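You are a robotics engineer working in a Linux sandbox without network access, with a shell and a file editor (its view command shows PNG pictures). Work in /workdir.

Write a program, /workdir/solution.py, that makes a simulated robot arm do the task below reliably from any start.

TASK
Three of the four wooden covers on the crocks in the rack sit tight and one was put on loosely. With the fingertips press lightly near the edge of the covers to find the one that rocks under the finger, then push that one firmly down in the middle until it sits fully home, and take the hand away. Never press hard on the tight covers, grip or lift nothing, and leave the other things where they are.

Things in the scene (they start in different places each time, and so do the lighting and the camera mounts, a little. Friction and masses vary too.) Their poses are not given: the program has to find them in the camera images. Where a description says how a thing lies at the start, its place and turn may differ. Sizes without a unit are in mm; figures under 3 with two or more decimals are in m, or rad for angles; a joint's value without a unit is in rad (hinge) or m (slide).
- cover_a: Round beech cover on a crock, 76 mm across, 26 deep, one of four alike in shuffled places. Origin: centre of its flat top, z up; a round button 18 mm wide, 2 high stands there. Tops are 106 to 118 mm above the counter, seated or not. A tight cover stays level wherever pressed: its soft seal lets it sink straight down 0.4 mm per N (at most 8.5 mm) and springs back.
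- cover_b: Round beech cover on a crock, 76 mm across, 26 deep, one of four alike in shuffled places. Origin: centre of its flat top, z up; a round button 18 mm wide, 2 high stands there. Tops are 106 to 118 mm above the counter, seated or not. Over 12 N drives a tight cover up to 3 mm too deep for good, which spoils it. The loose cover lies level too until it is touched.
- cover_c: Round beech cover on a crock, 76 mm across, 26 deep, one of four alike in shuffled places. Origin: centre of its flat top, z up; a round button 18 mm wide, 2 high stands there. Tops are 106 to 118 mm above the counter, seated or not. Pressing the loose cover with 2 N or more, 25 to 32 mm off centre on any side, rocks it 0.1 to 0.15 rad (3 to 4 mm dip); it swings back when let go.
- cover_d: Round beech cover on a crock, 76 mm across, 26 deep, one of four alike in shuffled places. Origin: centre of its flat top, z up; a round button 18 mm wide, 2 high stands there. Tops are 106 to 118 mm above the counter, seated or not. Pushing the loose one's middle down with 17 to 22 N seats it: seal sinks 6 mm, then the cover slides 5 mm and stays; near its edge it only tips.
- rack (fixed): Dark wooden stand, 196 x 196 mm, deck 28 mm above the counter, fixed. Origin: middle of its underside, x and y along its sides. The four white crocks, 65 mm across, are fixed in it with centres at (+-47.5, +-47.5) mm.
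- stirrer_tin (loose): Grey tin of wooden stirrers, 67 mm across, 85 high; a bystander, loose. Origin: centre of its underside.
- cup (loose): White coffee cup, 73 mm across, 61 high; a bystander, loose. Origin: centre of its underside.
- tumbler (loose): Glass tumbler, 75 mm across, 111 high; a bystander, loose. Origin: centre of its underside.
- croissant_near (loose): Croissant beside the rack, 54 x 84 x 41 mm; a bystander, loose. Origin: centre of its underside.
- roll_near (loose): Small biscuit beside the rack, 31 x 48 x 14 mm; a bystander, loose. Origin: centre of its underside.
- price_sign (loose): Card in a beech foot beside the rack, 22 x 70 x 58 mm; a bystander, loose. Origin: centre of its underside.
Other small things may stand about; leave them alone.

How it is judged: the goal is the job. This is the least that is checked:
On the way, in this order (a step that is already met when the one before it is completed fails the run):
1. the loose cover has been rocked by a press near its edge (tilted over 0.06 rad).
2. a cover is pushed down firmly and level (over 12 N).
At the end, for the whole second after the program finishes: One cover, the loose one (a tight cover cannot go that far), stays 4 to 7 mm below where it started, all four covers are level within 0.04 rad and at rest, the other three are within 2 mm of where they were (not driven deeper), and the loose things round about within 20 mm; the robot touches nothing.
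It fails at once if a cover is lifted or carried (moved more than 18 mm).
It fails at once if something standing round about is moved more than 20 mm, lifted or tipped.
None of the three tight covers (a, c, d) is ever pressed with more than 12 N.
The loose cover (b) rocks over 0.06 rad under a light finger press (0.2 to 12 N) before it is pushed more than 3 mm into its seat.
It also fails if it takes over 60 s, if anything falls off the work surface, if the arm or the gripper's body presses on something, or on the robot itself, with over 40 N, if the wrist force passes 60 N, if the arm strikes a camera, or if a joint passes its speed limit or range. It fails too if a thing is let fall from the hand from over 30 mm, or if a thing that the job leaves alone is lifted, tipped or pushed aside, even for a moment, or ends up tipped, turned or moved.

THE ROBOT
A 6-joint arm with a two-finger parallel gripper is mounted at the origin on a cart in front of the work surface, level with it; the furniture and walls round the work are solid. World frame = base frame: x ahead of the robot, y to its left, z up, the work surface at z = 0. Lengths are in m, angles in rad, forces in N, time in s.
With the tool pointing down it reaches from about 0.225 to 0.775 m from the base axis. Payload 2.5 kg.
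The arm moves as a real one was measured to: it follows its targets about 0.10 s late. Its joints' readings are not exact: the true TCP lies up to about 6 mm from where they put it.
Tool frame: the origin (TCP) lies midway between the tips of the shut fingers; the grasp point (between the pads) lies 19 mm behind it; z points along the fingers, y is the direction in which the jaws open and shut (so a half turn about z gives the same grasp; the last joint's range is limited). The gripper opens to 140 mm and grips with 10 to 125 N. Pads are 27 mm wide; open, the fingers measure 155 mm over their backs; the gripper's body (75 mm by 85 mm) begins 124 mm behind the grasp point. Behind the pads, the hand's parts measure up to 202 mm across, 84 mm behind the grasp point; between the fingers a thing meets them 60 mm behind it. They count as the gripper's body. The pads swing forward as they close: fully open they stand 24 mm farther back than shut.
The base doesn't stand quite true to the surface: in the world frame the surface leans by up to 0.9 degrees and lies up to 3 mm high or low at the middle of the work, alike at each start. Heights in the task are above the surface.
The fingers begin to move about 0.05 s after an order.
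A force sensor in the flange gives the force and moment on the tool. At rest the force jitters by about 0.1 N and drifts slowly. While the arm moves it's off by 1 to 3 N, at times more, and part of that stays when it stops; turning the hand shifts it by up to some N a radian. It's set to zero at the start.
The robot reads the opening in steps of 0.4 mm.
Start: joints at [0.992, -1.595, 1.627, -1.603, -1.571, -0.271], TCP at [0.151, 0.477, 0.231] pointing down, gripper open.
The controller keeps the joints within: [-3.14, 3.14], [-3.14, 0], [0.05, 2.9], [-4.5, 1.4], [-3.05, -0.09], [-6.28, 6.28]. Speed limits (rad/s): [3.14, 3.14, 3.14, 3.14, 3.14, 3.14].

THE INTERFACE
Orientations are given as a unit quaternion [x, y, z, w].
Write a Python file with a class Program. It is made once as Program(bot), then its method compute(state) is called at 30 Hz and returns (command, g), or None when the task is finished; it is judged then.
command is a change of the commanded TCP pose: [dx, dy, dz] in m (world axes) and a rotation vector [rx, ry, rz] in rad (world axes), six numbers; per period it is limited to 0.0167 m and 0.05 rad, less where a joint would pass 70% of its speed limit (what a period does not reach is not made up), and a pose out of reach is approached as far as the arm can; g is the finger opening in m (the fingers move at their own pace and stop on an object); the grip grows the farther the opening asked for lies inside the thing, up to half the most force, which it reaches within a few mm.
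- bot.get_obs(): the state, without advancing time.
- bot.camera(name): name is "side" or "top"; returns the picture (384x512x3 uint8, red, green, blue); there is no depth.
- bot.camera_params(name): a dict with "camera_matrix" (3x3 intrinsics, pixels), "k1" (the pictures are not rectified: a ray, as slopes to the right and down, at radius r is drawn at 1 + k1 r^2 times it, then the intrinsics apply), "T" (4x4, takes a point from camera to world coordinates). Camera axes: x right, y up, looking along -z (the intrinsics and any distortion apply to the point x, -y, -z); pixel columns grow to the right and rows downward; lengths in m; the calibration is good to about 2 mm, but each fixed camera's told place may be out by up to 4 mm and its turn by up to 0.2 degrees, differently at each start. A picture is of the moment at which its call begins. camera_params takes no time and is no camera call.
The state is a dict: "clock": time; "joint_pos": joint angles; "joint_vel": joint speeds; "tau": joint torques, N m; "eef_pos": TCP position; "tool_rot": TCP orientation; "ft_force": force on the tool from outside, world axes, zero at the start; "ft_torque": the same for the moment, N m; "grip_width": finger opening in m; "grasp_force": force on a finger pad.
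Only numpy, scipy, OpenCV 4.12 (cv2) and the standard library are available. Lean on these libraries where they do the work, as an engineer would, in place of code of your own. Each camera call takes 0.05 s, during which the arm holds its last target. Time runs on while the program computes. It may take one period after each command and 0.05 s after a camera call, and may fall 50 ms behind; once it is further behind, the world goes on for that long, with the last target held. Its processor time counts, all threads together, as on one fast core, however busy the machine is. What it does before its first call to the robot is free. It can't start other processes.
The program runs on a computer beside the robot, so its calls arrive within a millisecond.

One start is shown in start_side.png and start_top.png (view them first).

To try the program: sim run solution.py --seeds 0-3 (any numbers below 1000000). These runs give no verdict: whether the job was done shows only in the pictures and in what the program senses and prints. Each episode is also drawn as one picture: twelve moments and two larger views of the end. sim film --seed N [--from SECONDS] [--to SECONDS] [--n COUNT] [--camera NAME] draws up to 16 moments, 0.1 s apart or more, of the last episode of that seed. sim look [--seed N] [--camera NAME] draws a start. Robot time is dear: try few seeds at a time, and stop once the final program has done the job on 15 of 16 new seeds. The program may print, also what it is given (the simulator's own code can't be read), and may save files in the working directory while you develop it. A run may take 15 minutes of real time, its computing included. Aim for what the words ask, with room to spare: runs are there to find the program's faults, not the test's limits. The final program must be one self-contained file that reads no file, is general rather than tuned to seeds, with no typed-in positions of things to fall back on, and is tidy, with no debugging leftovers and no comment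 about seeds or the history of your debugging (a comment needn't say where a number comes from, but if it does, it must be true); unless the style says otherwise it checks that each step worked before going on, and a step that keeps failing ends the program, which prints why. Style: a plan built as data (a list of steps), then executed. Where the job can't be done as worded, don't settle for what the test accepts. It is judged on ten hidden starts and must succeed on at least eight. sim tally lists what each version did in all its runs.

View /workdir/start_side.png

View /workdir/start_top.png

```bash
cd /workdir; ls -la; sim --help; sim run --help; sim look --help; nproc
```

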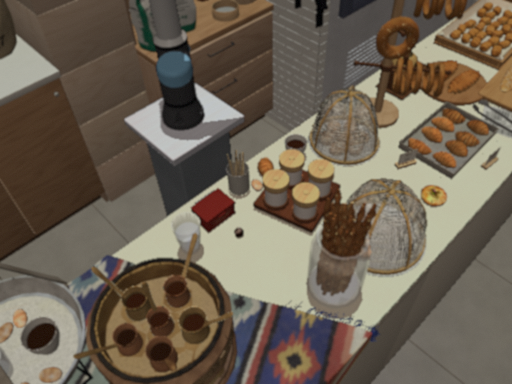

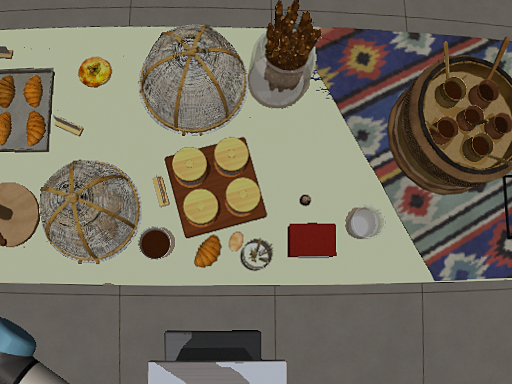

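```text
total 604
drwxr-xr-x  3 agent agent   4096 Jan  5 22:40 .
drwxr-xr-x 23 root  root    4096 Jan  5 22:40 ..
drwxr-xr-x  2 agent agent   4096 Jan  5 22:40 pics
-rw-r--r--  1 agent agent 291518 Jan  1  1970 start_side.png
-rw-r--r--  1 agent agent 307908 Jan  1  1970 start_top.png
usage: sim [-h] {run,look,film,tally} ...

positional arguments:
  {run,look,film,tally}

options:
  -h, --help            show this help message and exit
usage: sim run [-h] [--seeds SEEDS] [--film] program

positional arguments:
  program

options:
  -h, --help     show this help message and exit
  --seeds SEEDS
  --film
usage: sim look [-h] [--seed SEED] [--camera CAMERA]

options:
  -h, --help       show this help message and exit
  --seed SEED
  --camera CAMERA
4
```

```bash
cd /workdir; mkdir -p data; cat > grab.py <<'E'
import numpy as np, pickle, time
class Program:
    def __init__(s,bot):
        s.bot=bot
    def compute(s,st):
        d={n:(s.bot.camera(n),s.bot.camera_params(n)) for n in('top','side')}
        d['st']=st
        pickle.dump(d,open('data/%.5f.pkl'%d['top'][1]['T'][0][3],'wb'))
        print(d['top'][1],d['side'][1],st)
        return None
E
sim run grab.py --seeds 0-7; ls data pics
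```

```text
seed 0: ran (1.4 s)
  peaks (forces smoothed over 0.04 s; joint_speed as a share of its limit): {'wrist_N': 0.02, 'joint_speed': 0.0}
  printed:
    {'camera_matrix': array([[604.14207818,   0.        , 253.98981028],
           [  0.        , 604.14207818, 200.06136902],
           [  0.        ,   0.        ,   1.        ]]), 'k1': -0.24850460848607264, 'T': array([[ 0.0038295 ,  0.98688316, -0.16139071,  0.30002293],
           [-0.99534966,  0.01929611,  0.09437542,  0.04764896],
           [ 0.09625172,  0.16027877,  0.98236771,  1.38500467],
           [ 0.        ,  0.        ,  0.        ,  1.        ]])} {'camera_matrix': array([[466.47801181,   0.        , 263.41264686],
           [  0.        , 466.47801181, 185.37006584],
           [  0.        ,   0.        ,   1.        ]]), 'k1': -0.06904308673073112, 'T': array([[ 0.66783928, -0.55419728,  0.49684613,  1.13989657],
           [ 0.74414384,  0.51106658, -0.43018705, -0.66531384],
           [-0.01551296,  0.6570208 ,  0.75371283,  1.08075626],
           [ 0.        ,  0.        ,  0.        ,  1.        ]])} {'clock': 0.0, 'joint_pos': array([ 0.99168 , -1.594512,  1.627224, -1.6035  , -1.5708  , -0.271344]), 'joint_vel': array([ 2.10638712e-04, -3.18759429e-04, -4.76320414e-04, -6.92443505e-04,
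            2.74755952e-04, -2.30077810e-05]), 'tau': array([ 1.18032634e-01, -2.23004751e+01, -2.37102892e+01, -2.71768332e+00,
            1.42412612e-03,  2.55035435e-02]), 'eef_pos': array([0.15148222, 0.47650032, 0.23119284]), 'tool_rot': array([ 8.07135798e-01,  5.90365822e-01, -3.24898748e-06,  3.18607401e-06]), 'ft_force': array([0., 0., 0.]), 'ft_torque': array([-6.84788710e-05, -9.63519592e-04,  5.82843022e-04]), 'grasp_force': 0.0, 'grip_width': 0.140049}
seed 1: ran (1.4 s)
  peaks (forces smoothed over 0.04 s; joint_speed as a share of its limit): {'wrist_N': 0.02, 'joint_speed': 0.0}
  printed:
    {'camera_matrix': array([[604.14207818,   0.        , 253.98981028],
           [  0.        , 604.14207818, 200.06136902],
           [  0.        ,   0.        ,   1.        ]]), 'k1': -0.24850460848607264, 'T': array([[-0.01940088,  0.99038232, -0.13699075,  0.30228023],
           [-0.99489686, -0.00555428,  0.10074412,  0.03618505],
           [ 0.09901431,  0.1382462 ,  0.98543602,  1.38218844],
           [ 0.        ,  0.        ,  0.        ,  1.        ]])} {'camera_matrix': array([[466.47801181,   0.        , 263.41264686],
           [  0.        , 466.47801181, 185.37006584],
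           [  0.        ,   0.        ,   1.        ]]), 'k1': -0.06904308673073112, 'T': array([[ 0.64662952, -0.57892986,  0.49669959,  1.15736263],
           [ 0.76272825,  0.49989968, -0.4102998 , -0.65996675],
           [-0.01076516,  0.64415877,  0.76481605,  1.10373064],
           [ 0.        ,  0.        ,  0.        ,  1.        ]])} {'clock': 0.0, 'joint_pos': array([ 0.991704, -1.594488,  1.6272  , -1.603512, -1.5708  , -0.271296]), 'joint_vel': array([-0.00044315,  0.00014211, -0.00033688, -0.00033831,  0.00209404,
            0.00080192]), 'tau': array([  0.13185719, -22.38407205, -23.67873678,  -2.70821586,
             0.07187096,   0.05936991]), 'eef_pos': array([0.15147863, 0.47651594, 0.23119428]), 'tool_rot': array([8.07142882e-01, 5.90356136e-01, 2.36607687e-06, 1.07140008e-06]), 'ft_force': array([0., 0., 0.]), 'ft_torque': array([0.01116774, 0.00744473, 0.00420813]), 'grasp_force': 0.0, 'grip_width': 0.140049}
seed 2: ran (1.4 s)
  peaks (forces smoothed over 0.04 s; joint_speed as a share of its limit): {'wrist_N': 0.02, 'joint_speed': 0.0}
  printed:
    {'camera_matrix': array([[604.14207818,   0.        , 253.98981028],
           [  0.        , 604.14207818, 200.06136902],
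           [  0.        ,   0.        ,   1.        ]]), 'k1': -0.24850460848607264, 'T': array([[-0.02913871,  0.98726227, -0.15641019,  0.28672876],
           [-0.99592373, -0.01531163,  0.08889026,  0.02978809],
           [ 0.08536311,  0.15836277,  0.98368408,  1.40882373],
           [ 0.        ,  0.        ,  0.        ,  1.        ]])} {'camera_matrix': array([[466.47801181,   0.        , 263.41264686],
           [  0.        , 466.47801181, 185.37006584],
           [  0.        ,   0.        ,   1.        ]]), 'k1': -0.06904308673073112, 'T': array([[ 0.68002855, -0.54511733,  0.49031446,  1.16190219],
           [ 0.73308587,  0.51655818, -0.44243955, -0.66628517],
           [-0.01209448,  0.66031413,  0.75089212,  1.09851639],
           [ 0.        ,  0.        ,  0.        ,  1.        ]])} {'clock': 0.0, 'joint_pos': array([ 0.991728, -1.594488,  1.627212, -1.6035  , -1.570812, -0.271272]), 'joint_vel': array([-5.61045741e-04, -4.48163746e-04,  1.07166901e-03,  4.21482099e-05,
            1.63593523e-03, -7.18186237e-04]), 'tau': array([ 1.18261652e-01, -2.24402669e+01, -2.37127806e+01, -2.71895420e+00,
            7.20875657e-03, -4.59184777e-02]), 'eef_pos': array([0.15146604, 0.47651028, 0.23118718]), 'tool_rot': array([ 8.07142882e-01,  5.90356136e-01, -6.74876954e-06,  1.09160935e-05]), 'ft_force': array([0., 0., 0.]), 'ft_torque': array([-0.00017144,  0.00162243,  0.00122346]), 'grasp_force': 0.0, 'grip_width': 0.140049}
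seed 3: ran (1.4 s)
  peaks (forces smoothed over 0.04 s; joint_speed as a share of its limit): {'wrist_N': 0.02, 'joint_speed': 0.0}
  printed:
    {'camera_matrix': array([[604.14207818,   0.        , 253.98981028],
           [  0.        , 604.14207818, 200.06136902],
           [  0.        ,   0.        ,   1.        ]]), 'k1': -0.24850460848607264, 'T': array([[-1.25854392e-02,  9.89408509e-01, -1.44611233e-01,
             3.02224003e-01],
           [-9.96067273e-01,  2.79530018e-04,  8.85997109e-02,
             2.92076504e-02],
           [ 8.77017311e-02,  1.45157583e-01,  9.85513918e-01,
             1.40420695e+00],
           [ 0.00000000e+00,  0.00000000e+00,  0.00000000e+00,
             1.00000000e+00]])} {'camera_matrix': array([[466.47801181,   0.        , 263.41264686],
           [  0.        , 466.47801181, 185.37006584],
           [  0.        ,   0.        ,   1.        ]]), 'k1': -0.06904308673073112, 'T': array([[ 0.66979108, -0.57110385,  0.4745738 ,  1.13951822],
           [ 0.74244184,  0.50418184, -0.44111313, -0.66965854],
           [ 0.01264991,  0.64779709,  0.76170789,  1.09482629],
           [ 0.        ,  0.        ,  0.        ,  1.        ]])} {'clock': 0.0, 'joint_pos': array([ 0.991716, -1.594488,  1.6272  , -1.6035  , -1.570776, -0.271296]), 'joint_vel': array([-0.00071674,  0.00044783,  0.00057392,  0.00023035,  0.0008763 ,
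           -0.00049617]), 'tau': array([ 6.49045088e-02, -2.25346798e+01, -2.37271427e+01, -2.64743229e+00,
            3.72919888e-02, -9.13895218e-03]), 'eef_pos': array([0.15146374, 0.47651882, 0.23119308]), 'tool_rot': array([ 8.07139340e-01,  5.90360979e-01, -7.47850282e-06, -8.04366344e-06]), 'ft_force': array([0., 0., 0.]), 'ft_torque': array([-0.00879174,  0.00137703,  0.00670217]), 'grasp_force': 0.0, 'grip_width': 0.140049}
seed 4: ran (1.4 s)
  peaks (forces smoothed over 0.04 s; joint_speed as a share of its limit): {'wrist_N': 0.02, 'joint_speed': 0.0}
  printed:
    {'camera_matrix': array([[604.14207818,   0.        , 253.98981028],
           [  0.        , 604.14207818, 200.06136902],
           [  0.        ,   0.        ,   1.        ]]), 'k1': -0.24850460848607264, 'T': array([[-0.0313508 ,  0.98613601, -0.16295061,  0.30406679],
           [-0.99472805, -0.01485755,  0.10146608,  0.03466595],
           [ 0.0976383 ,  0.16527259,  0.98140294,  1.37967471],
           [ 0.        ,  0.        ,  0.        ,  1.        ]])} {'camera_matrix': array([[466.47801181,   0.        , 263.41264686],
           [  0.        , 466.47801181, 185.37006584],
           [  0.        ,   0.        ,   1.        ]]), 'k1': -0.06904308673073112, 'T': array([[ 0.63991955, -0.5930905 ,  0.48861705,  1.14647089],
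           [ 0.7683217 ,  0.48257164, -0.42048351, -0.65800463],
           [ 0.01359204,  0.6444907 ,  0.76449133,  1.10419565],
           [ 0.        ,  0.        ,  0.        ,  1.        ]])} {'clock': 0.0, 'joint_pos': array([ 0.991704, -1.594488,  1.627212, -1.603488, -1.570788, -0.271296]), 'joint_vel': array([-0.00036546,  0.00019933,  0.00020154, -0.00072097,  0.00062671,
            0.00020188]), 'tau': array([  0.10714378, -22.48973047, -23.72742826,  -2.69367313,
            -0.04980422,  -0.03488252]), 'eef_pos': array([0.15146831, 0.47650771, 0.23118598]), 'tool_rot': array([ 8.07142882e-01,  5.90356136e-01, -1.65935630e-05,  1.80082312e-06]), 'ft_force': array([0., 0., 0.]), 'ft_torque': array([ 0.00155959, -0.00291695,  0.01364987]), 'grasp_force': 0.0, 'grip_width': 0.140049}
seed 5: ran (1.4 s)
  peaks (forces smoothed over 0.04 s; joint_speed as a share of its limit): {'wrist_N': 0.02, 'joint_speed': 0.0}
  printed:
    {'camera_matrix': array([[604.14207818,   0.        , 253.98981028],
           [  0.        , 604.14207818, 200.06136902],
           [  0.        ,   0.        ,   1.        ]]), 'k1': -0.24850460848607264, 'T': array([[-0.01847747,  0.98556672, -0.16827605,  0.27778025],
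           [-0.99538533, -0.00228218,  0.09593145,  0.03540166],
           [ 0.09416281,  0.16927208,  0.98106082,  1.40902208],
           [ 0.        ,  0.        ,  0.        ,  1.        ]])} {'camera_matrix': array([[466.47801181,   0.        , 263.41264686],
           [  0.        , 466.47801181, 185.37006584],
           [  0.        ,   0.        ,   1.        ]]), 'k1': -0.06904308673073112, 'T': array([[ 0.67297195, -0.54259324,  0.50269408,  1.16945873],
           [ 0.73950326,  0.50790081, -0.44178242, -0.67006224],
           [-0.01561058,  0.66905108,  0.74305246,  1.08859744],
           [ 0.        ,  0.        ,  0.        ,  1.        ]])} {'clock': 0.0, 'joint_pos': array([ 0.991716, -1.594512,  1.6272  , -1.603524, -1.570788, -0.27132 ]), 'joint_vel': array([-5.23003016e-06,  9.73238084e-04,  9.53430791e-06, -1.14279225e-03,
            1.35445268e-03, -3.78727202e-05]), 'tau': array([  0.11344963, -22.60657203, -23.79128178,  -2.66428992,
            -0.06691456,   0.02968314]), 'eef_pos': array([0.15147082, 0.4765221 , 0.23120704]), 'tool_rot': array([ 8.07132256e-01,  5.90370664e-01,  1.70962002e-05, -1.08878197e-05]), 'ft_force': array([0., 0., 0.]), 'ft_torque': array([-0.01313651, -0.00462026, -0.00112073]), 'grasp_force': 0.0, 'grip_width': 0.140049}
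seed 6: ran (1.4 s)
  peaks (forces smoothed over 0.04 s; joint_speed as a share of its limit): {'wrist_N': 0.02, 'joint_speed': 0.0}
  printed:
    {'camera_matrix': array([[604.14207818,   0.        , 253.98981028],
           [  0.        , 604.14207818, 200.06136902],
           [  0.        ,   0.        ,   1.        ]]), 'k1': -0.24850460848607264, 'T': array([[ 0.02255089,  0.98790764, -0.15339478,  0.28644589],
           [-0.99576758,  0.03586926,  0.08461872,  0.0161758 ],
           [ 0.08909763,  0.15083732,  0.98453528,  1.40863592],
           [ 0.        ,  0.        ,  0.        ,  1.        ]])} {'camera_matrix': array([[466.47801181,   0.        , 263.41264686],
           [  0.        , 466.47801181, 185.37006584],
           [  0.        ,   0.        ,   1.        ]]), 'k1': -0.06904308673073112, 'T': array([[ 6.80377117e-01, -5.55574706e-01,  4.77936947e-01,
             1.14350547e+00],
           [ 7.32861989e-01,  5.15311898e-01, -4.44260007e-01,
            -6.72105580e-01],
           [ 5.33027234e-04,  6.52526164e-01,  7.57766007e-01,
             1.10345429e+00],
           [ 0.00000000e+00,  0.00000000e+00,  0.00000000e+00,
             1.00000000e+00]])} {'clock': 0.0, 'joint_pos': array([ 0.99168 , -1.594512,  1.6272  , -1.6035  , -1.570824, -0.271284]), 'joint_vel': array([-0.00077323,  0.00079057,  0.00054011, -0.00079562,  0.00076019,
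            0.00027242]), 'tau': array([  0.08732011, -22.4964591 , -23.71699852,  -2.63393078,
             0.06822045,   0.02850998]), 'eef_pos': array([0.15149382, 0.47650297, 0.23120464]), 'tool_rot': array([8.07153509e-01, 5.90341607e-01, 1.22105472e-05, 1.01865817e-05]), 'ft_force': array([0., 0., 0.]), 'ft_torque': array([ 0.00162481, -0.00879116,  0.00606183]), 'grasp_force': 0.0, 'grip_width': 0.140049}
seed 7: ran (1.4 s)
  peaks (forces smoothed over 0.04 s; joint_speed as a share of its limit): {'wrist_N': 0.02, 'joint_speed': 0.0}
  printed:
    {'camera_matrix': array([[604.14207818,   0.        , 253.98981028],
           [  0.        , 604.14207818, 200.06136902],
           [  0.        ,   0.        ,   1.        ]]), 'k1': -0.24850460848607264, 'T': array([[-1.71577212e-02,  9.89626421e-01, -1.42636462e-01,
             3.04113083e-01],
           [-9.92659405e-01,  2.21433355e-04,  1.20943196e-01,
             4.61430761e-02],
           [ 1.19720167e-01,  1.43664535e-01,  9.82358175e-01,
             1.37833253e+00],
           [ 0.00000000e+00,  0.00000000e+00,  0.00000000e+00,
             1.00000000e+00]])} {'camera_matrix': array([[466.47801181,   0.        , 263.41264686],
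           [  0.        , 466.47801181, 185.37006584],
           [  0.        ,   0.        ,   1.        ]]), 'k1': -0.06904308673073112, 'T': array([[ 0.66200824, -0.5635689 ,  0.49410037,  1.14220398],
           [ 0.74941478,  0.48799149, -0.44748385, -0.68548802],
           [ 0.01107121,  0.66652412,  0.74540125,  1.07392885],
           [ 0.        ,  0.        ,  0.        ,  1.        ]])} {'clock': 0.0, 'joint_pos': array([ 0.991692, -1.594488,  1.6272  , -1.603536, -1.570788, -0.27132 ]), 'joint_vel': array([-6.39135106e-04,  1.11673535e-05,  5.20409902e-04, -2.13821038e-04,
            1.84701149e-03, -5.69502034e-04]), 'tau': array([  0.10548842, -22.42458288, -23.76867042,  -2.57313336,
            -0.04163951,  -0.08865401]), 'eef_pos': array([0.15148541, 0.47652329, 0.23119668]), 'tool_rot': array([ 8.07139340e-01,  5.90360979e-01,  1.14813432e-05, -8.77292468e-06]), 'ft_force': array([0., 0., 0.]), 'ft_torque': array([ 0.01035972, -0.00361096, -0.00956518]), 'grasp_force': 0.0, 'grip_width': 0.140049}
8 run
data:
0.27778.pkl
0.28645.pkl
0.28673.pkl
0.30002.pkl
0.30222.pkl
0.30228.pkl
0.30407.pkl
0.30411.pkl

pics:
```

```bash
cd /workdir; cat > mont.py <<'E'
import pickle,glob,cv2,numpy as np
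D=[pickle.load(open(f,'rb')) for f in sorted(glob.glob('data/*.pkl'))][:8]
for n,sl in(('top',np.s_[50:300,90:340]),('side',np.s_[80:280,200:400])):
    I=[cv2.resize(d[n][0][sl][...,::-1],(500,500),interpolation=cv2.INTER_CUBIC) for d in D]
    cv2.imwrite(f'm_{n}.png',np.vstack([np.hstack(I[:4]),np.hstack(I[4:])]))
E
python3 mont.py
```

View /workdir/m_top.png

View /workdir/m_side.png

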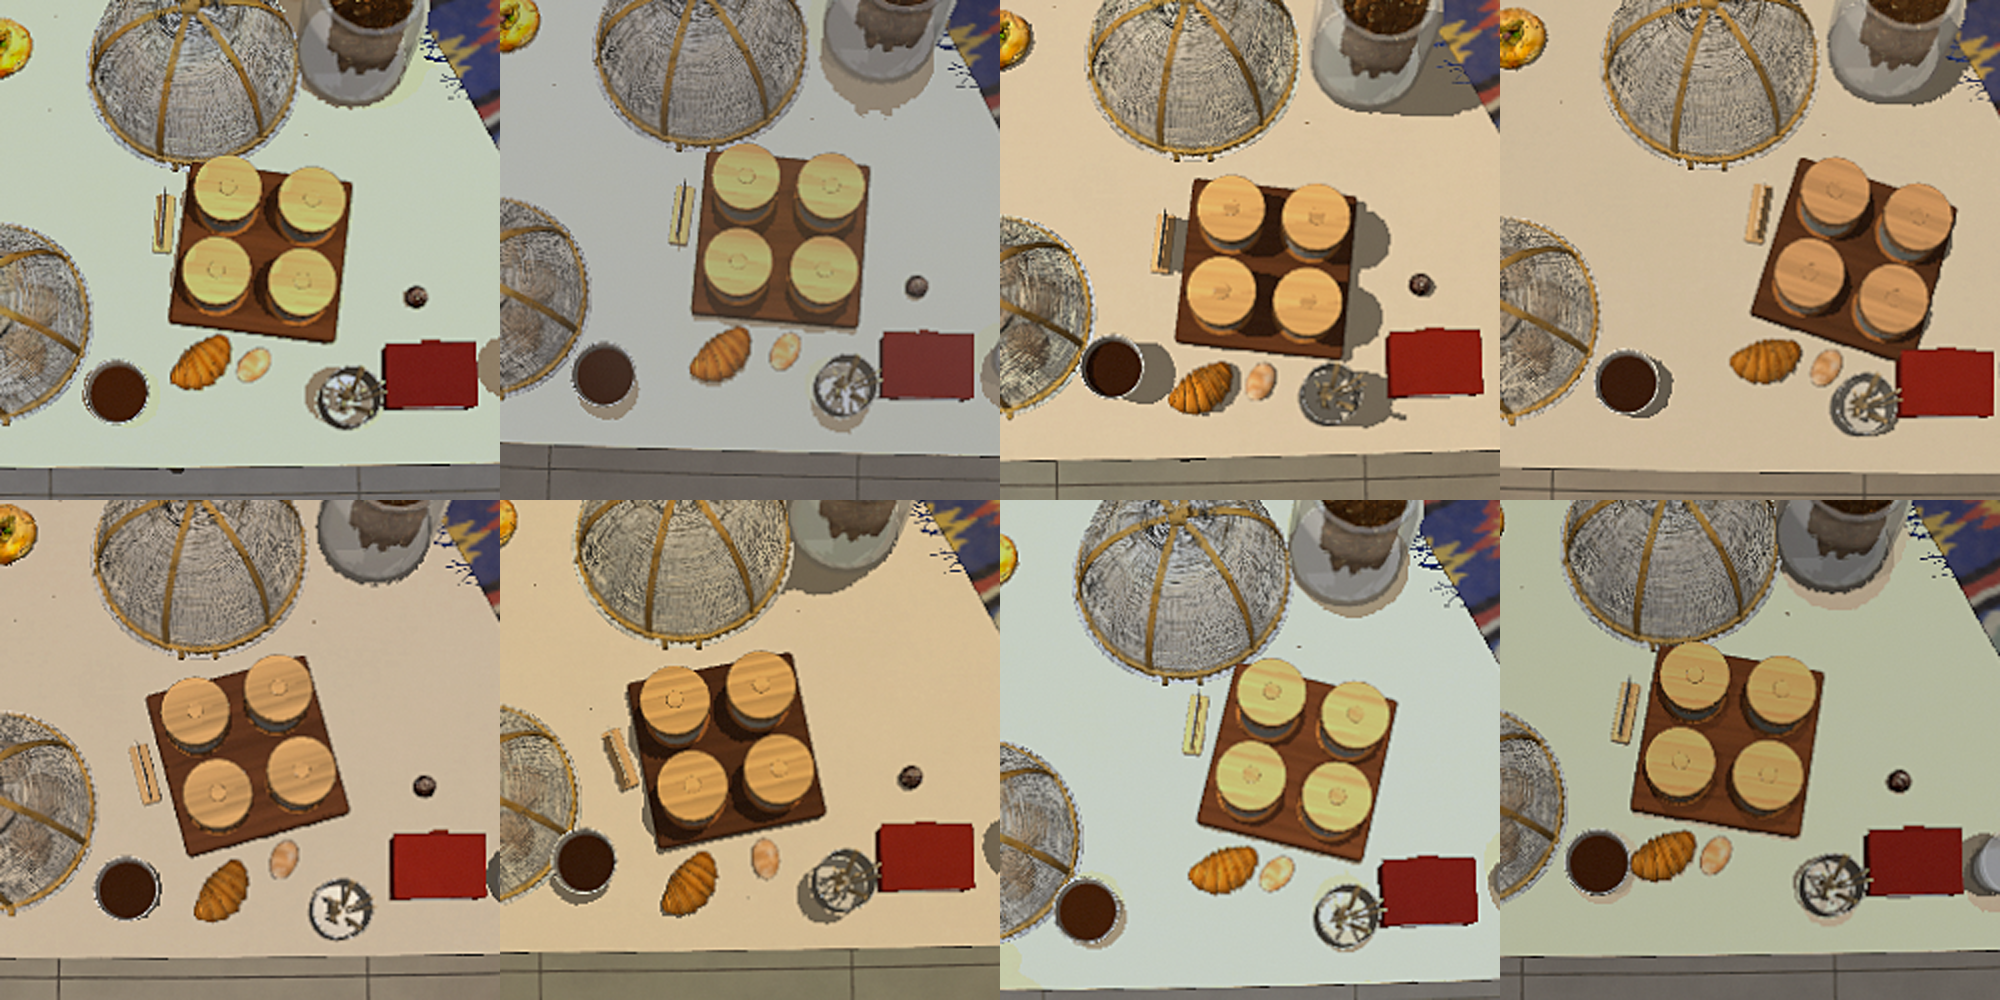

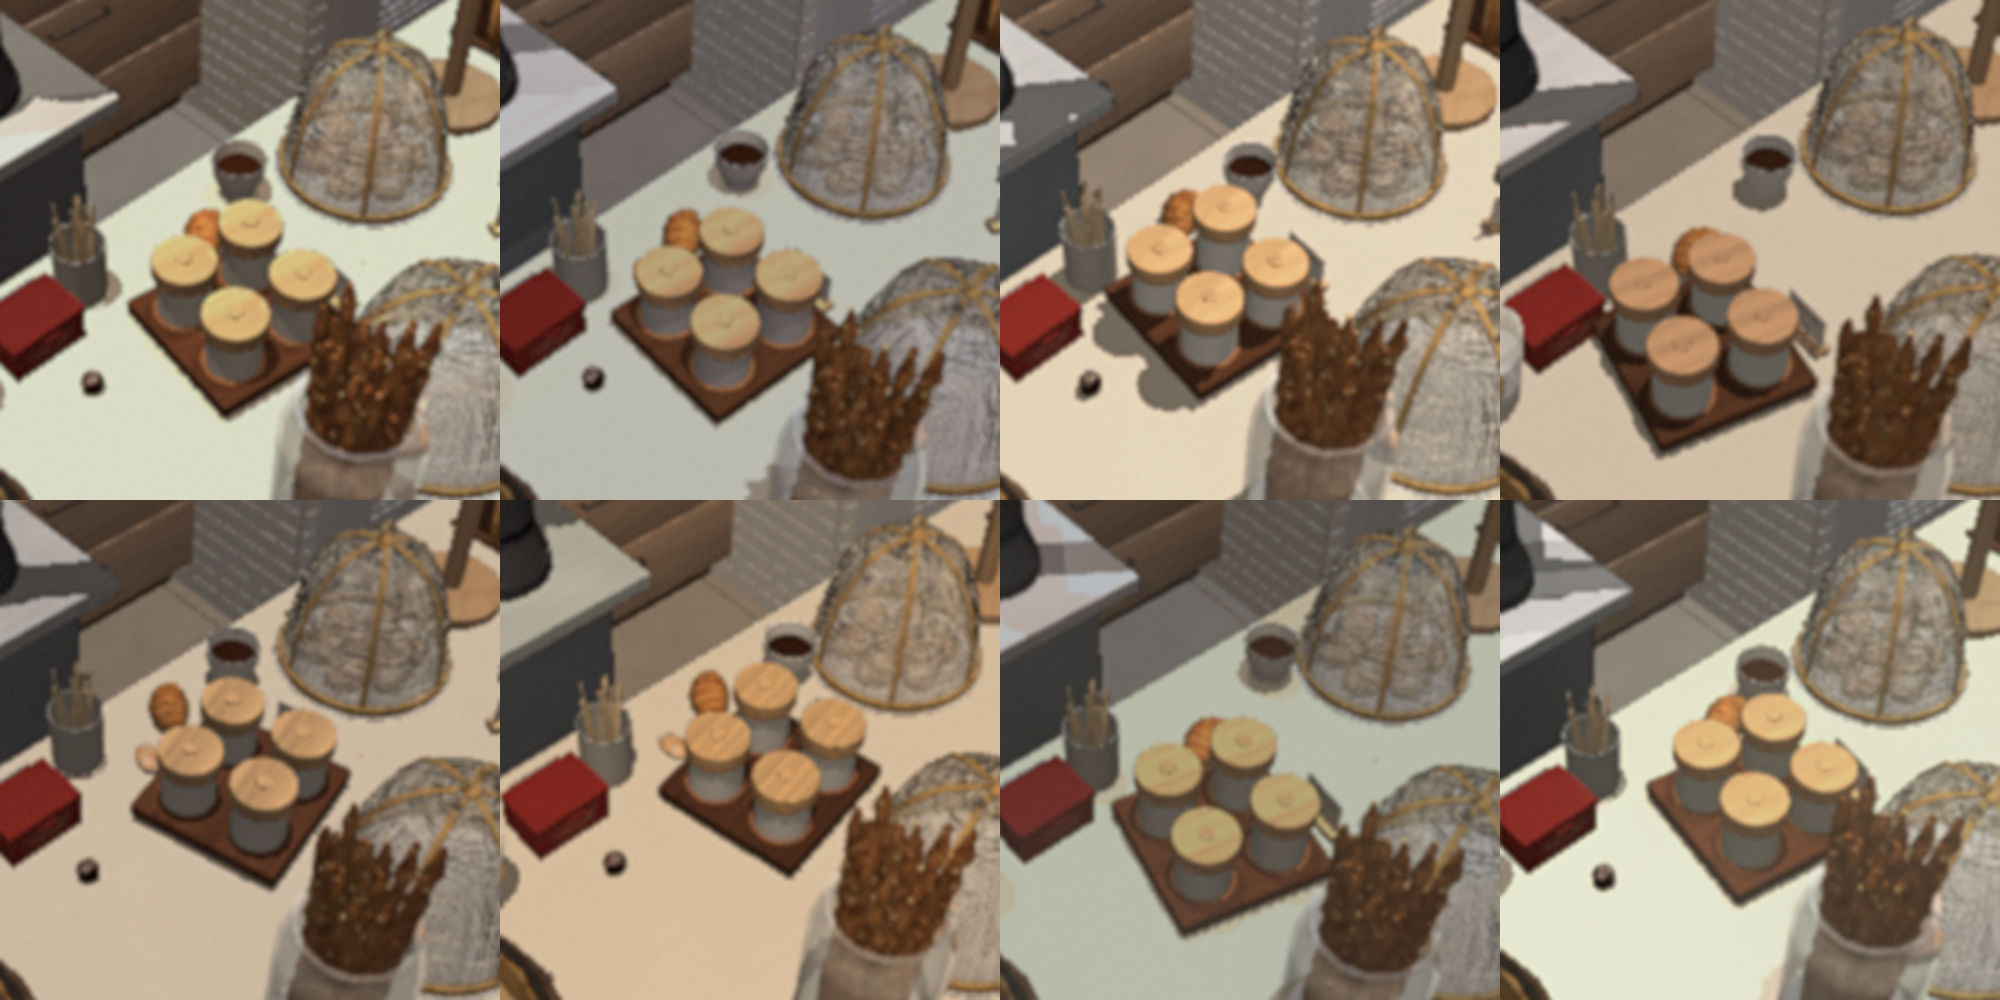

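```bash
cd /workdir; cat > vis.py <<'E'
import cv2
import numpy as np
from scipy import ndimage
from scipy.optimize import least_squares
from scipy.spatial.transform import Rotation

COVER_RADIUS = 0.038
COVER_HEIGHT = 0.112
CROCK_REACH = 0.0475 * np.sqrt(2)


def unit(angle):
    """Unit vector(s) in the horizontal plane."""
    return np.stack([np.cos(angle), np.sin(angle)], axis=-1)


def crock_places(centre, diagonal):
    """The four crock centres of a rack whose diagonal has the given heading."""
    return centre + CROCK_REACH * unit(diagonal + np.arange(4) * np.pi / 2)


class View:
    """One picture with its calibration, sampled at world points."""

    def __init__(self, image, params):
        self.image = image.astype(np.float32)
        self.matrix = np.asarray(params["camera_matrix"])
        self.k1 = params["k1"]
        self.pose = np.asarray(params["T"])

    def sample(self, xy, z):
        """Colours seen at a 2-D array of points xy at height z."""
        points = np.dstack([xy, np.broadcast_to(z, xy.shape[:2])])
        local = (points - self.pose[:3, 3]) @ self.pose[:3, :3] * [1, -1, -1]
        slopes = local[..., :2] / local[..., 2:]
        slopes *= 1 + self.k1 * np.sum(slopes ** 2, axis=-1, keepdims=True)
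        pixels = slopes @ self.matrix[:2, :2].T + self.matrix[:2, 2]
        return cv2.remap(self.image, pixels.astype(np.float32), None,
                         cv2.INTER_CUBIC, borderMode=cv2.BORDER_REPLICATE)


def search_rack(view):
    """Best match for four bright discs on a square: centre, diagonal, score."""
    cell = 0.002
    grid = np.stack(np.meshgrid(np.arange(0.15, 0.90, cell), np.arange(-0.50, 0.50, cell),
                                indexing="ij"), axis=-1)
    grey = cv2.GaussianBlur(view.sample(grid, COVER_HEIGHT)[..., :2].mean(axis=-1), (0, 0), 1.0)
    slope = np.stack(np.gradient(grey))
    slope /= np.hypot(*slope) + 5.0
    offsets = np.mgrid[-24:25, -24:25] * cell
    radius = np.hypot(*offsets) + 1e-9
    ring = np.exp(-0.5 * ((radius - COVER_RADIUS) / cell) ** 2)
    discs = sum(cv2.filter2D(s, -1, -o / radius * ring / ring.sum()) for s, o in zip(slope, offsets))
    best = (-np.inf, None, None)
    for diagonal in np.radians(np.arange(0, 90, 1.5)):
        shifts = np.rint(crock_places(0, diagonal) / cell).astype(int)
        four = np.array([np.roll(discs, -s, axis=(0, 1)) for s in shifts])
        score = (four.mean(axis=0) + four.min(axis=0)) / 2
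        peak = np.unravel_index(score.argmax(), score.shape)
        if score[peak] > best[0]:
            best = (score[peak], grid[peak], diagonal)
    return best


def fit_disc(view, centre, z, windows=(0.010, 0.005, 0.004)):
    """Centre of a cover's top as it appears in the plane z, and the share of its rim that fits."""
    rays = unit(np.linspace(0, 2 * np.pi, 60, endpoint=False))
    for window in windows:
        radii = COVER_RADIUS + np.arange(-window, window, 0.00025)
        grey = view.sample(centre + rays[:, None] * radii[:, None], z)[..., :2].mean(axis=-1)
        fall = -ndimage.gaussian_filter1d(grey, 3, axis=1, order=1, mode="nearest")
        strong = fall.max(axis=1) > 0.4 * np.median(fall.max(axis=1))
        rim = (centre + rays * radii[fall.argmax(axis=1), None])[strong]
        fit = least_squares(lambda p: np.linalg.norm(rim - p[:2], axis=1) - p[2],
                            [*centre, COVER_RADIUS], loss="cauchy", f_scale=0.0007, x_scale=0.001)
        centre = fit.x[:2]
    return centre, np.sum(np.abs(fit.fun) < 0.0015) / len(rays), fit.x[2]
E
cat > tv.py <<'E'
from vis import *
import pickle,glob,time
np.set_printoptions(precision=1,suppress=True,linewidth=200)
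rows=[]
for f in sorted(glob.glob('data/*.pkl')):
    d=pickle.load(open(f,'rb')); t=time.time()
    top,side=View(*d['top']),View(*d['side'])
    s,c,a=search_rack(top)
    P=crock_places(c,a)
    A=[fit_disc(top,p,.112) for p in P]; B=[fit_disc(side,p[0],.112,(.016,.008,.004)) for p in A]
    ca=np.array([x[0] for x in A]); cb=np.array([x[0] for x in B])
    print('%.2f'%s,c*1e3,np.degrees(a).round(),'t%.2f'%(time.time()-t),'sides',np.linalg.norm(ca-np.roll(ca,1,0),axis=1)*1e3,[round(x[1],2) for x in A+B],np.array([x[2] for x in A+B])*1e3)
    u=side.pose[:2,3]-ca;u/=np.linalg.norm(u,axis=1)[:,None]
    print('   along',((cb-ca)*u).sum(1)*1e3,'across',((cb-ca)*u[:,::-1]*[-1,1]).sum(1)*1e3)
    g=np.stack(np.meshgrid(np.arange(-.05,.05,.0005),np.arange(-.05,.05,.0005),indexing='ij'),-1)
    r=[]
    for v,C in((top,ca),(side,cb)):
        for p in C:
            im=v.sample(g+p,.112).clip(0,255).astype(np.uint8)[...,::-1].copy();cv2.circle(im,(100,100),76,(255,0,0),1);r.append(im)
    rows.append(np.hstack(r))
cv2.imwrite('fit.png',np.vstack(rows[:6]))
E
python3 tv.py
```

View /workdir/fit.png

```text
0.56 [574. -20.] 36.0 t0.16 sides [94.2 94.1 94.5 94. ] [np.float64(0.92), np.float64(1.0), np.float64(1.0), np.float64(0.77), np.float64(0.58), np.float64(0.55), np.float64(0.6), np.float64(1.0)] [37.2 37.3 37.4 37.4 37.9 37.5 37.4 38. ]
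   along [ 0.8 -2.4  1.4  3.4] across [-0.3 -0.5  0.   0.2]
0.53 [574. -44.] 42.0 t0.14 sides [94.6 96.4 94.5 95. ] [np.float64(0.78), np.float64(1.0), np.float64(1.0), np.float64(0.8), np.float64(0.6), np.float64(0.53), np.float64(0.78), np.float64(0.93)] [37.3 37.2 37.3 37.2 37.3 35.9 36.7 37.4]
   along [-2.2  6.9  6.8  4. ] across [4.8 5.7 7.  5.8]
0.59 [546. -24.] 39.0 t0.13 sides [94.4 92.6 94.5 95.5] [np.float64(0.83), np.float64(1.0), np.float64(1.0), np.float64(0.75), np.float64(0.8), np.float64(0.67), np.float64(0.65), np.float64(0.97)] [37.1 37.5 37.4 37.6 37.1 37.2 36.9 37.5]
   along [ 7.7 -2.   8.2  2.7] across [2.6 0.7 2.  1.4]
0.45 [ 572. -112.] 29.0 t0.14 sides [95.  95.7 95.2 95.2] [np.float64(0.73), np.float64(1.0), np.float64(1.0), np.float64(0.73), np.float64(0.8), np.float64(0.53), np.float64(0.77), np.float64(0.97)] [37.4 37.3 37.4 37.4 37.6 37.5 37.9 37.7]
   along [-3.8  0.6 -5.9 -6.4] across [-0.7  0.1 -0.1 -0.3]
0.57 [558.   2.] 60.0 t0.15 sides [94.7 94.2 94.6 94.9] [np.float64(0.9), np.float64(1.0), np.float64(1.0), np.float64(0.9), np.float64(0.45), np.float64(0.57), np.float64(0.73), np.float64(1.0)] [36.9 37.1 37.2 36.9 37.3 37.2 37.4 37.8]
   along [9.5 9.7 7.2 3.3] across [5.1 4.8 4.3 4.2]
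0.50 [550.  16.] 56.0 t0.14 sides [94.4 94.7 94.2 94. ] [np.float64(0.77), np.float64(1.0), np.float64(1.0), np.float64(0.8), np.float64(0.52), np.float64(0.52), np.float64(0.63), np.float64(0.87)] [37.3 37.3 37.3 37.1 39.8 37.9 37.3 37.3]
   along [ 3.9  7.6 13.8 15.2] across [-0.6  0.5 -0.   1. ]
0.51 [576. -70.] 30.0 t0.13 sides [94.4 94.6 94.7 92.6] [np.float64(0.78), np.float64(1.0), np.float64(1.0), np.float64(0.77), np.float64(0.78), np.float64(0.53), np.float64(0.6), np.float64(1.0)] [37.2 37.3 37.5 37.  37.8 36.1 37.  37.8]
   along [ 2.6  5.3  6.  12.3] across [ 1.4 -0.1  0.4  1.4]
0.57 [570.  -6.] 36.0 t0.14 sides [94.7 95.5 94.6 94.5] [np.float64(0.88), np.float64(1.0), np.float64(1.0), np.float64(0.77), np.float64(0.75), np.float64(0.67), np.float64(0.65), np.float64(0.97)] [37.3 37.  37.4 37.3 36.9 37.1 37.3 37.5]
   along [5.3 8.9 0.3 1.1] across [-1.9 -1.4 -1.9 -2. ]
```

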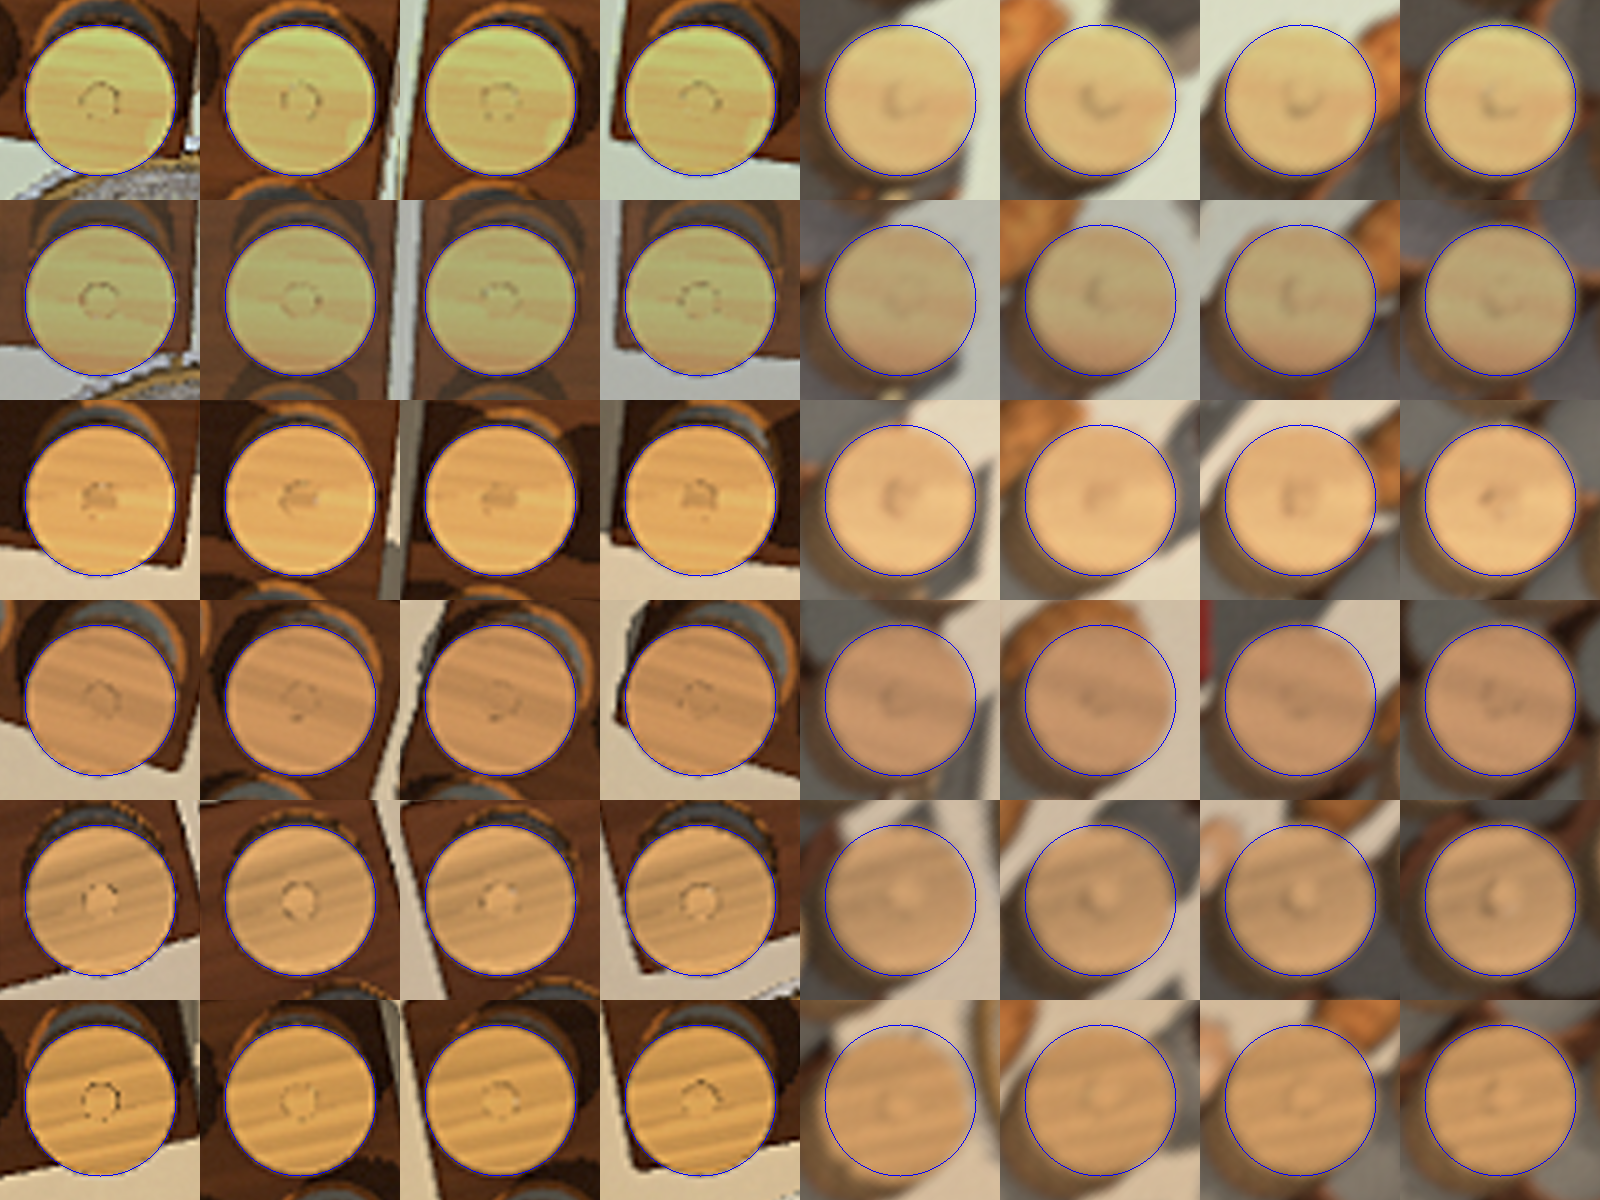

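```bash
cd /workdir; mkdir -p ex; cp vis.py exp1.py; cat >> exp1.py <<'E'

import pickle
DT=1/30
class Program:
    def __init__(s,bot):
        s.bot=bot; s.g=0.0; s.log=[]; s.pics={}; s.tag=''; s.run=s.main()
    def compute(s,st):
        s.st=st
        if not s.log: s.cmd=st['eef_pos'].copy(); s.R=Rotation.from_quat(st['tool_rot'])
        s.log.append((s.tag,st,s.cmd.copy()))
        c=next(s.run,None)
        if c is None:
            pickle.dump((s.log,s.pics,s.P,s.u),open('ex/%.5f.pkl'%s.bot.camera_params('top')['T'][0][3],'wb'));return None
        s.cmd+=c[:3]; s.R=Rotation.from_rotvec(c[3:])*s.R
        return c,s.g
    def snap(s,k):
        s.pics[k]={n:(s.bot.camera(n),s.bot.camera_params(n)) for n in('top','side')}; s.pics[k]['st']=s.st
        return s.pics[k]
    def move(s,p,R=None,v=.2):
        d=np.r_[np.array(p)-s.cmd,(R*s.R.inv()).as_rotvec() if R else np.zeros(3)]
        n=int((0.35+np.linalg.norm(d[:3])/v)/DT); t=np.linspace(0,1,n+1)
        for k in np.diff(t**3*(10-15*t+6*t*t)): yield d*k
    def wait(s,t):
        for _ in range(round(t/DT)): yield np.zeros(6)
    def main(s):
        d=s.snap('start'); top=View(*d['top']); side=View(*d['side'])
        _,c,a=search_rack(top); s.P=P=np.array([fit_disc(top,p,.112)[0] for p in crock_places(c,a)])
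        U=unit(a+np.arange(4)*np.pi/2); s.u=u=U[np.argmax(U@(side.pose[:2,3]-c))]
        y=np.r_[u,0];z=np.array([0,0,-1.]);R=Rotation.from_matrix(np.c_[np.cross(y,z),y,z])
        yield from s.move([*s.cmd[:2],.36])
        yield from s.move([*c,.36],R,.3)
        yield from s.wait(.4); s.snap('high')
        yield from s.move([*c,.14])
        yield from s.wait(.4); s.snap('mid')
        for i,p in enumerate(P):
            for nm,q in(('e',p-u*.032),('c',p)):
                s.tag=''
                yield from s.move([*q,.135]); yield from s.wait(.3)
                s.tag=f'{nm}{i}'; yield from s.wait(.2)
                f0=s.st['ft_force'][2]
                while s.st['ft_force'][2]-f0<3.5 and s.cmd[2]>.09: yield np.array([0,0,-.01*DT,0,0,0])
                yield from s.wait(.5); s.snap(s.tag)
                print(s.tag,s.st['clock'],s.st['eef_pos'],s.st['ft_force'],f0,s.st['grip_width'])
                yield from s.move([*q,.135],v=.1)
E
sim run exp1.py --seeds 1-2; ls pics ex
python3 -c "import matplotlib; print('mpl')"
```

```text
seed 1: ran (47.65 s, 0.15 s of it while the program computed)
  peaks (forces smoothed over 0.04 s; joint_speed as a share of its limit): {'wrist_N': 6.88, 'joint_speed': 0.35}
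  printed:
    e0 10.6 [0.56294756 0.0883186  0.10594292] [-3.76152567  0.17510573  5.80334121] 0.11079063244015751 -0.0
    c0 15.1333 [0.58952272 0.0699862  0.11242396] [-2.5002208  -0.27536667  5.7798845 ] 0.09006251848348908 0.0
    e1 20.1667 [0.47024114 0.06961856 0.11094398] [-3.18978211 -0.59312939  5.0934874 ] 0.3168695044769165 -0.0
    c1 24.6 [0.49663584 0.05146851 0.11270271] [-3.60779486 -0.03090583  6.83961988] 0.6425977607959258 -0.0
    e2 29.9667 [ 0.48779243 -0.02291832  0.10530222] [-2.45506416  0.3368986   5.98786978] -0.34530718459220766 -0.0
    c2 34.9667 [ 0.51414634 -0.04102338  0.10763867] [-2.91628939 -0.19126154  5.9948915 ] 0.3441537847317055 -0.0
    e3 40.4667 [ 0.58002853 -0.00468484  0.10437248] [-3.05749066  0.0845757   5.50282519] -0.08218728993794569 -0.0
    c3 45.5667 [ 0.60638805 -0.02281357  0.10670662] [-2.82188621 -0.58785338  5.41517452] 0.38410244243138747 -0.0
seed 2: ran (48.3 s, 0.1 s of it while the program computed)
  peaks (forces smoothed over 0.04 s; joint_speed as a share of its limit): {'wrist_N': 6.83, 'joint_speed': 0.37}
  printed:
    e0 11.0333 [0.57824235 0.04244803 0.10275285] [-2.46274777 -1.11127482  5.80384305] 0.18668891896722195 -0.0
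    c0 16.2667 [0.59836203 0.01758879 0.10565534] [-2.40532746 -0.27020857  4.73241025] -0.05033988493313077 0.0
    e1 21.5 [0.48613775 0.05451818 0.10952131] [-3.80461203  2.20088753  5.59150005] 0.43661185078613474 -0.0
    c1 25.8 [0.50665993 0.02918581 0.1144719 ] [-1.77107123 -1.70843752  6.58889941] 0.5326816435593531 -0.0
    e2 31.2333 [ 0.472957   -0.0394081   0.10426423] [-2.27994433 -0.28048394  4.96213758] -0.24645378457233724 -0.0
    c2 36.3333 [ 0.49307588 -0.06426789  0.10660348] [-1.81370499 -0.08368418  4.70267407] -0.09325499497809482 -0.0
    e3 41.5667 [ 0.56769711 -0.05142832  0.10740332] [-2.63951553 -0.46482216  5.93782016] 0.11413072642081004 -0.0
    c3 46.3 [ 0.58783267 -0.07630123  0.1100652 ] [-2.30343428 -0.51789275  4.9941646 ] -0.12748268424586529 0.0
seed 1 drawn, picture: /workdir/pics/film_10_1.png
seed 2 drawn, picture: /workdir/pics/film_10_2.png
2 run
ex:
0.28673.pkl
0.30228.pkl

pics:
film_10_1.png
film_10_2.png
Traceback (most recent call last):
  File "<string>", line 1, in <module>
    import matplotlib; print('mpl')
    ^^^^^^^^^^^^^^^^^
ModuleNotFoundError: No module named 'matplotlib'
```

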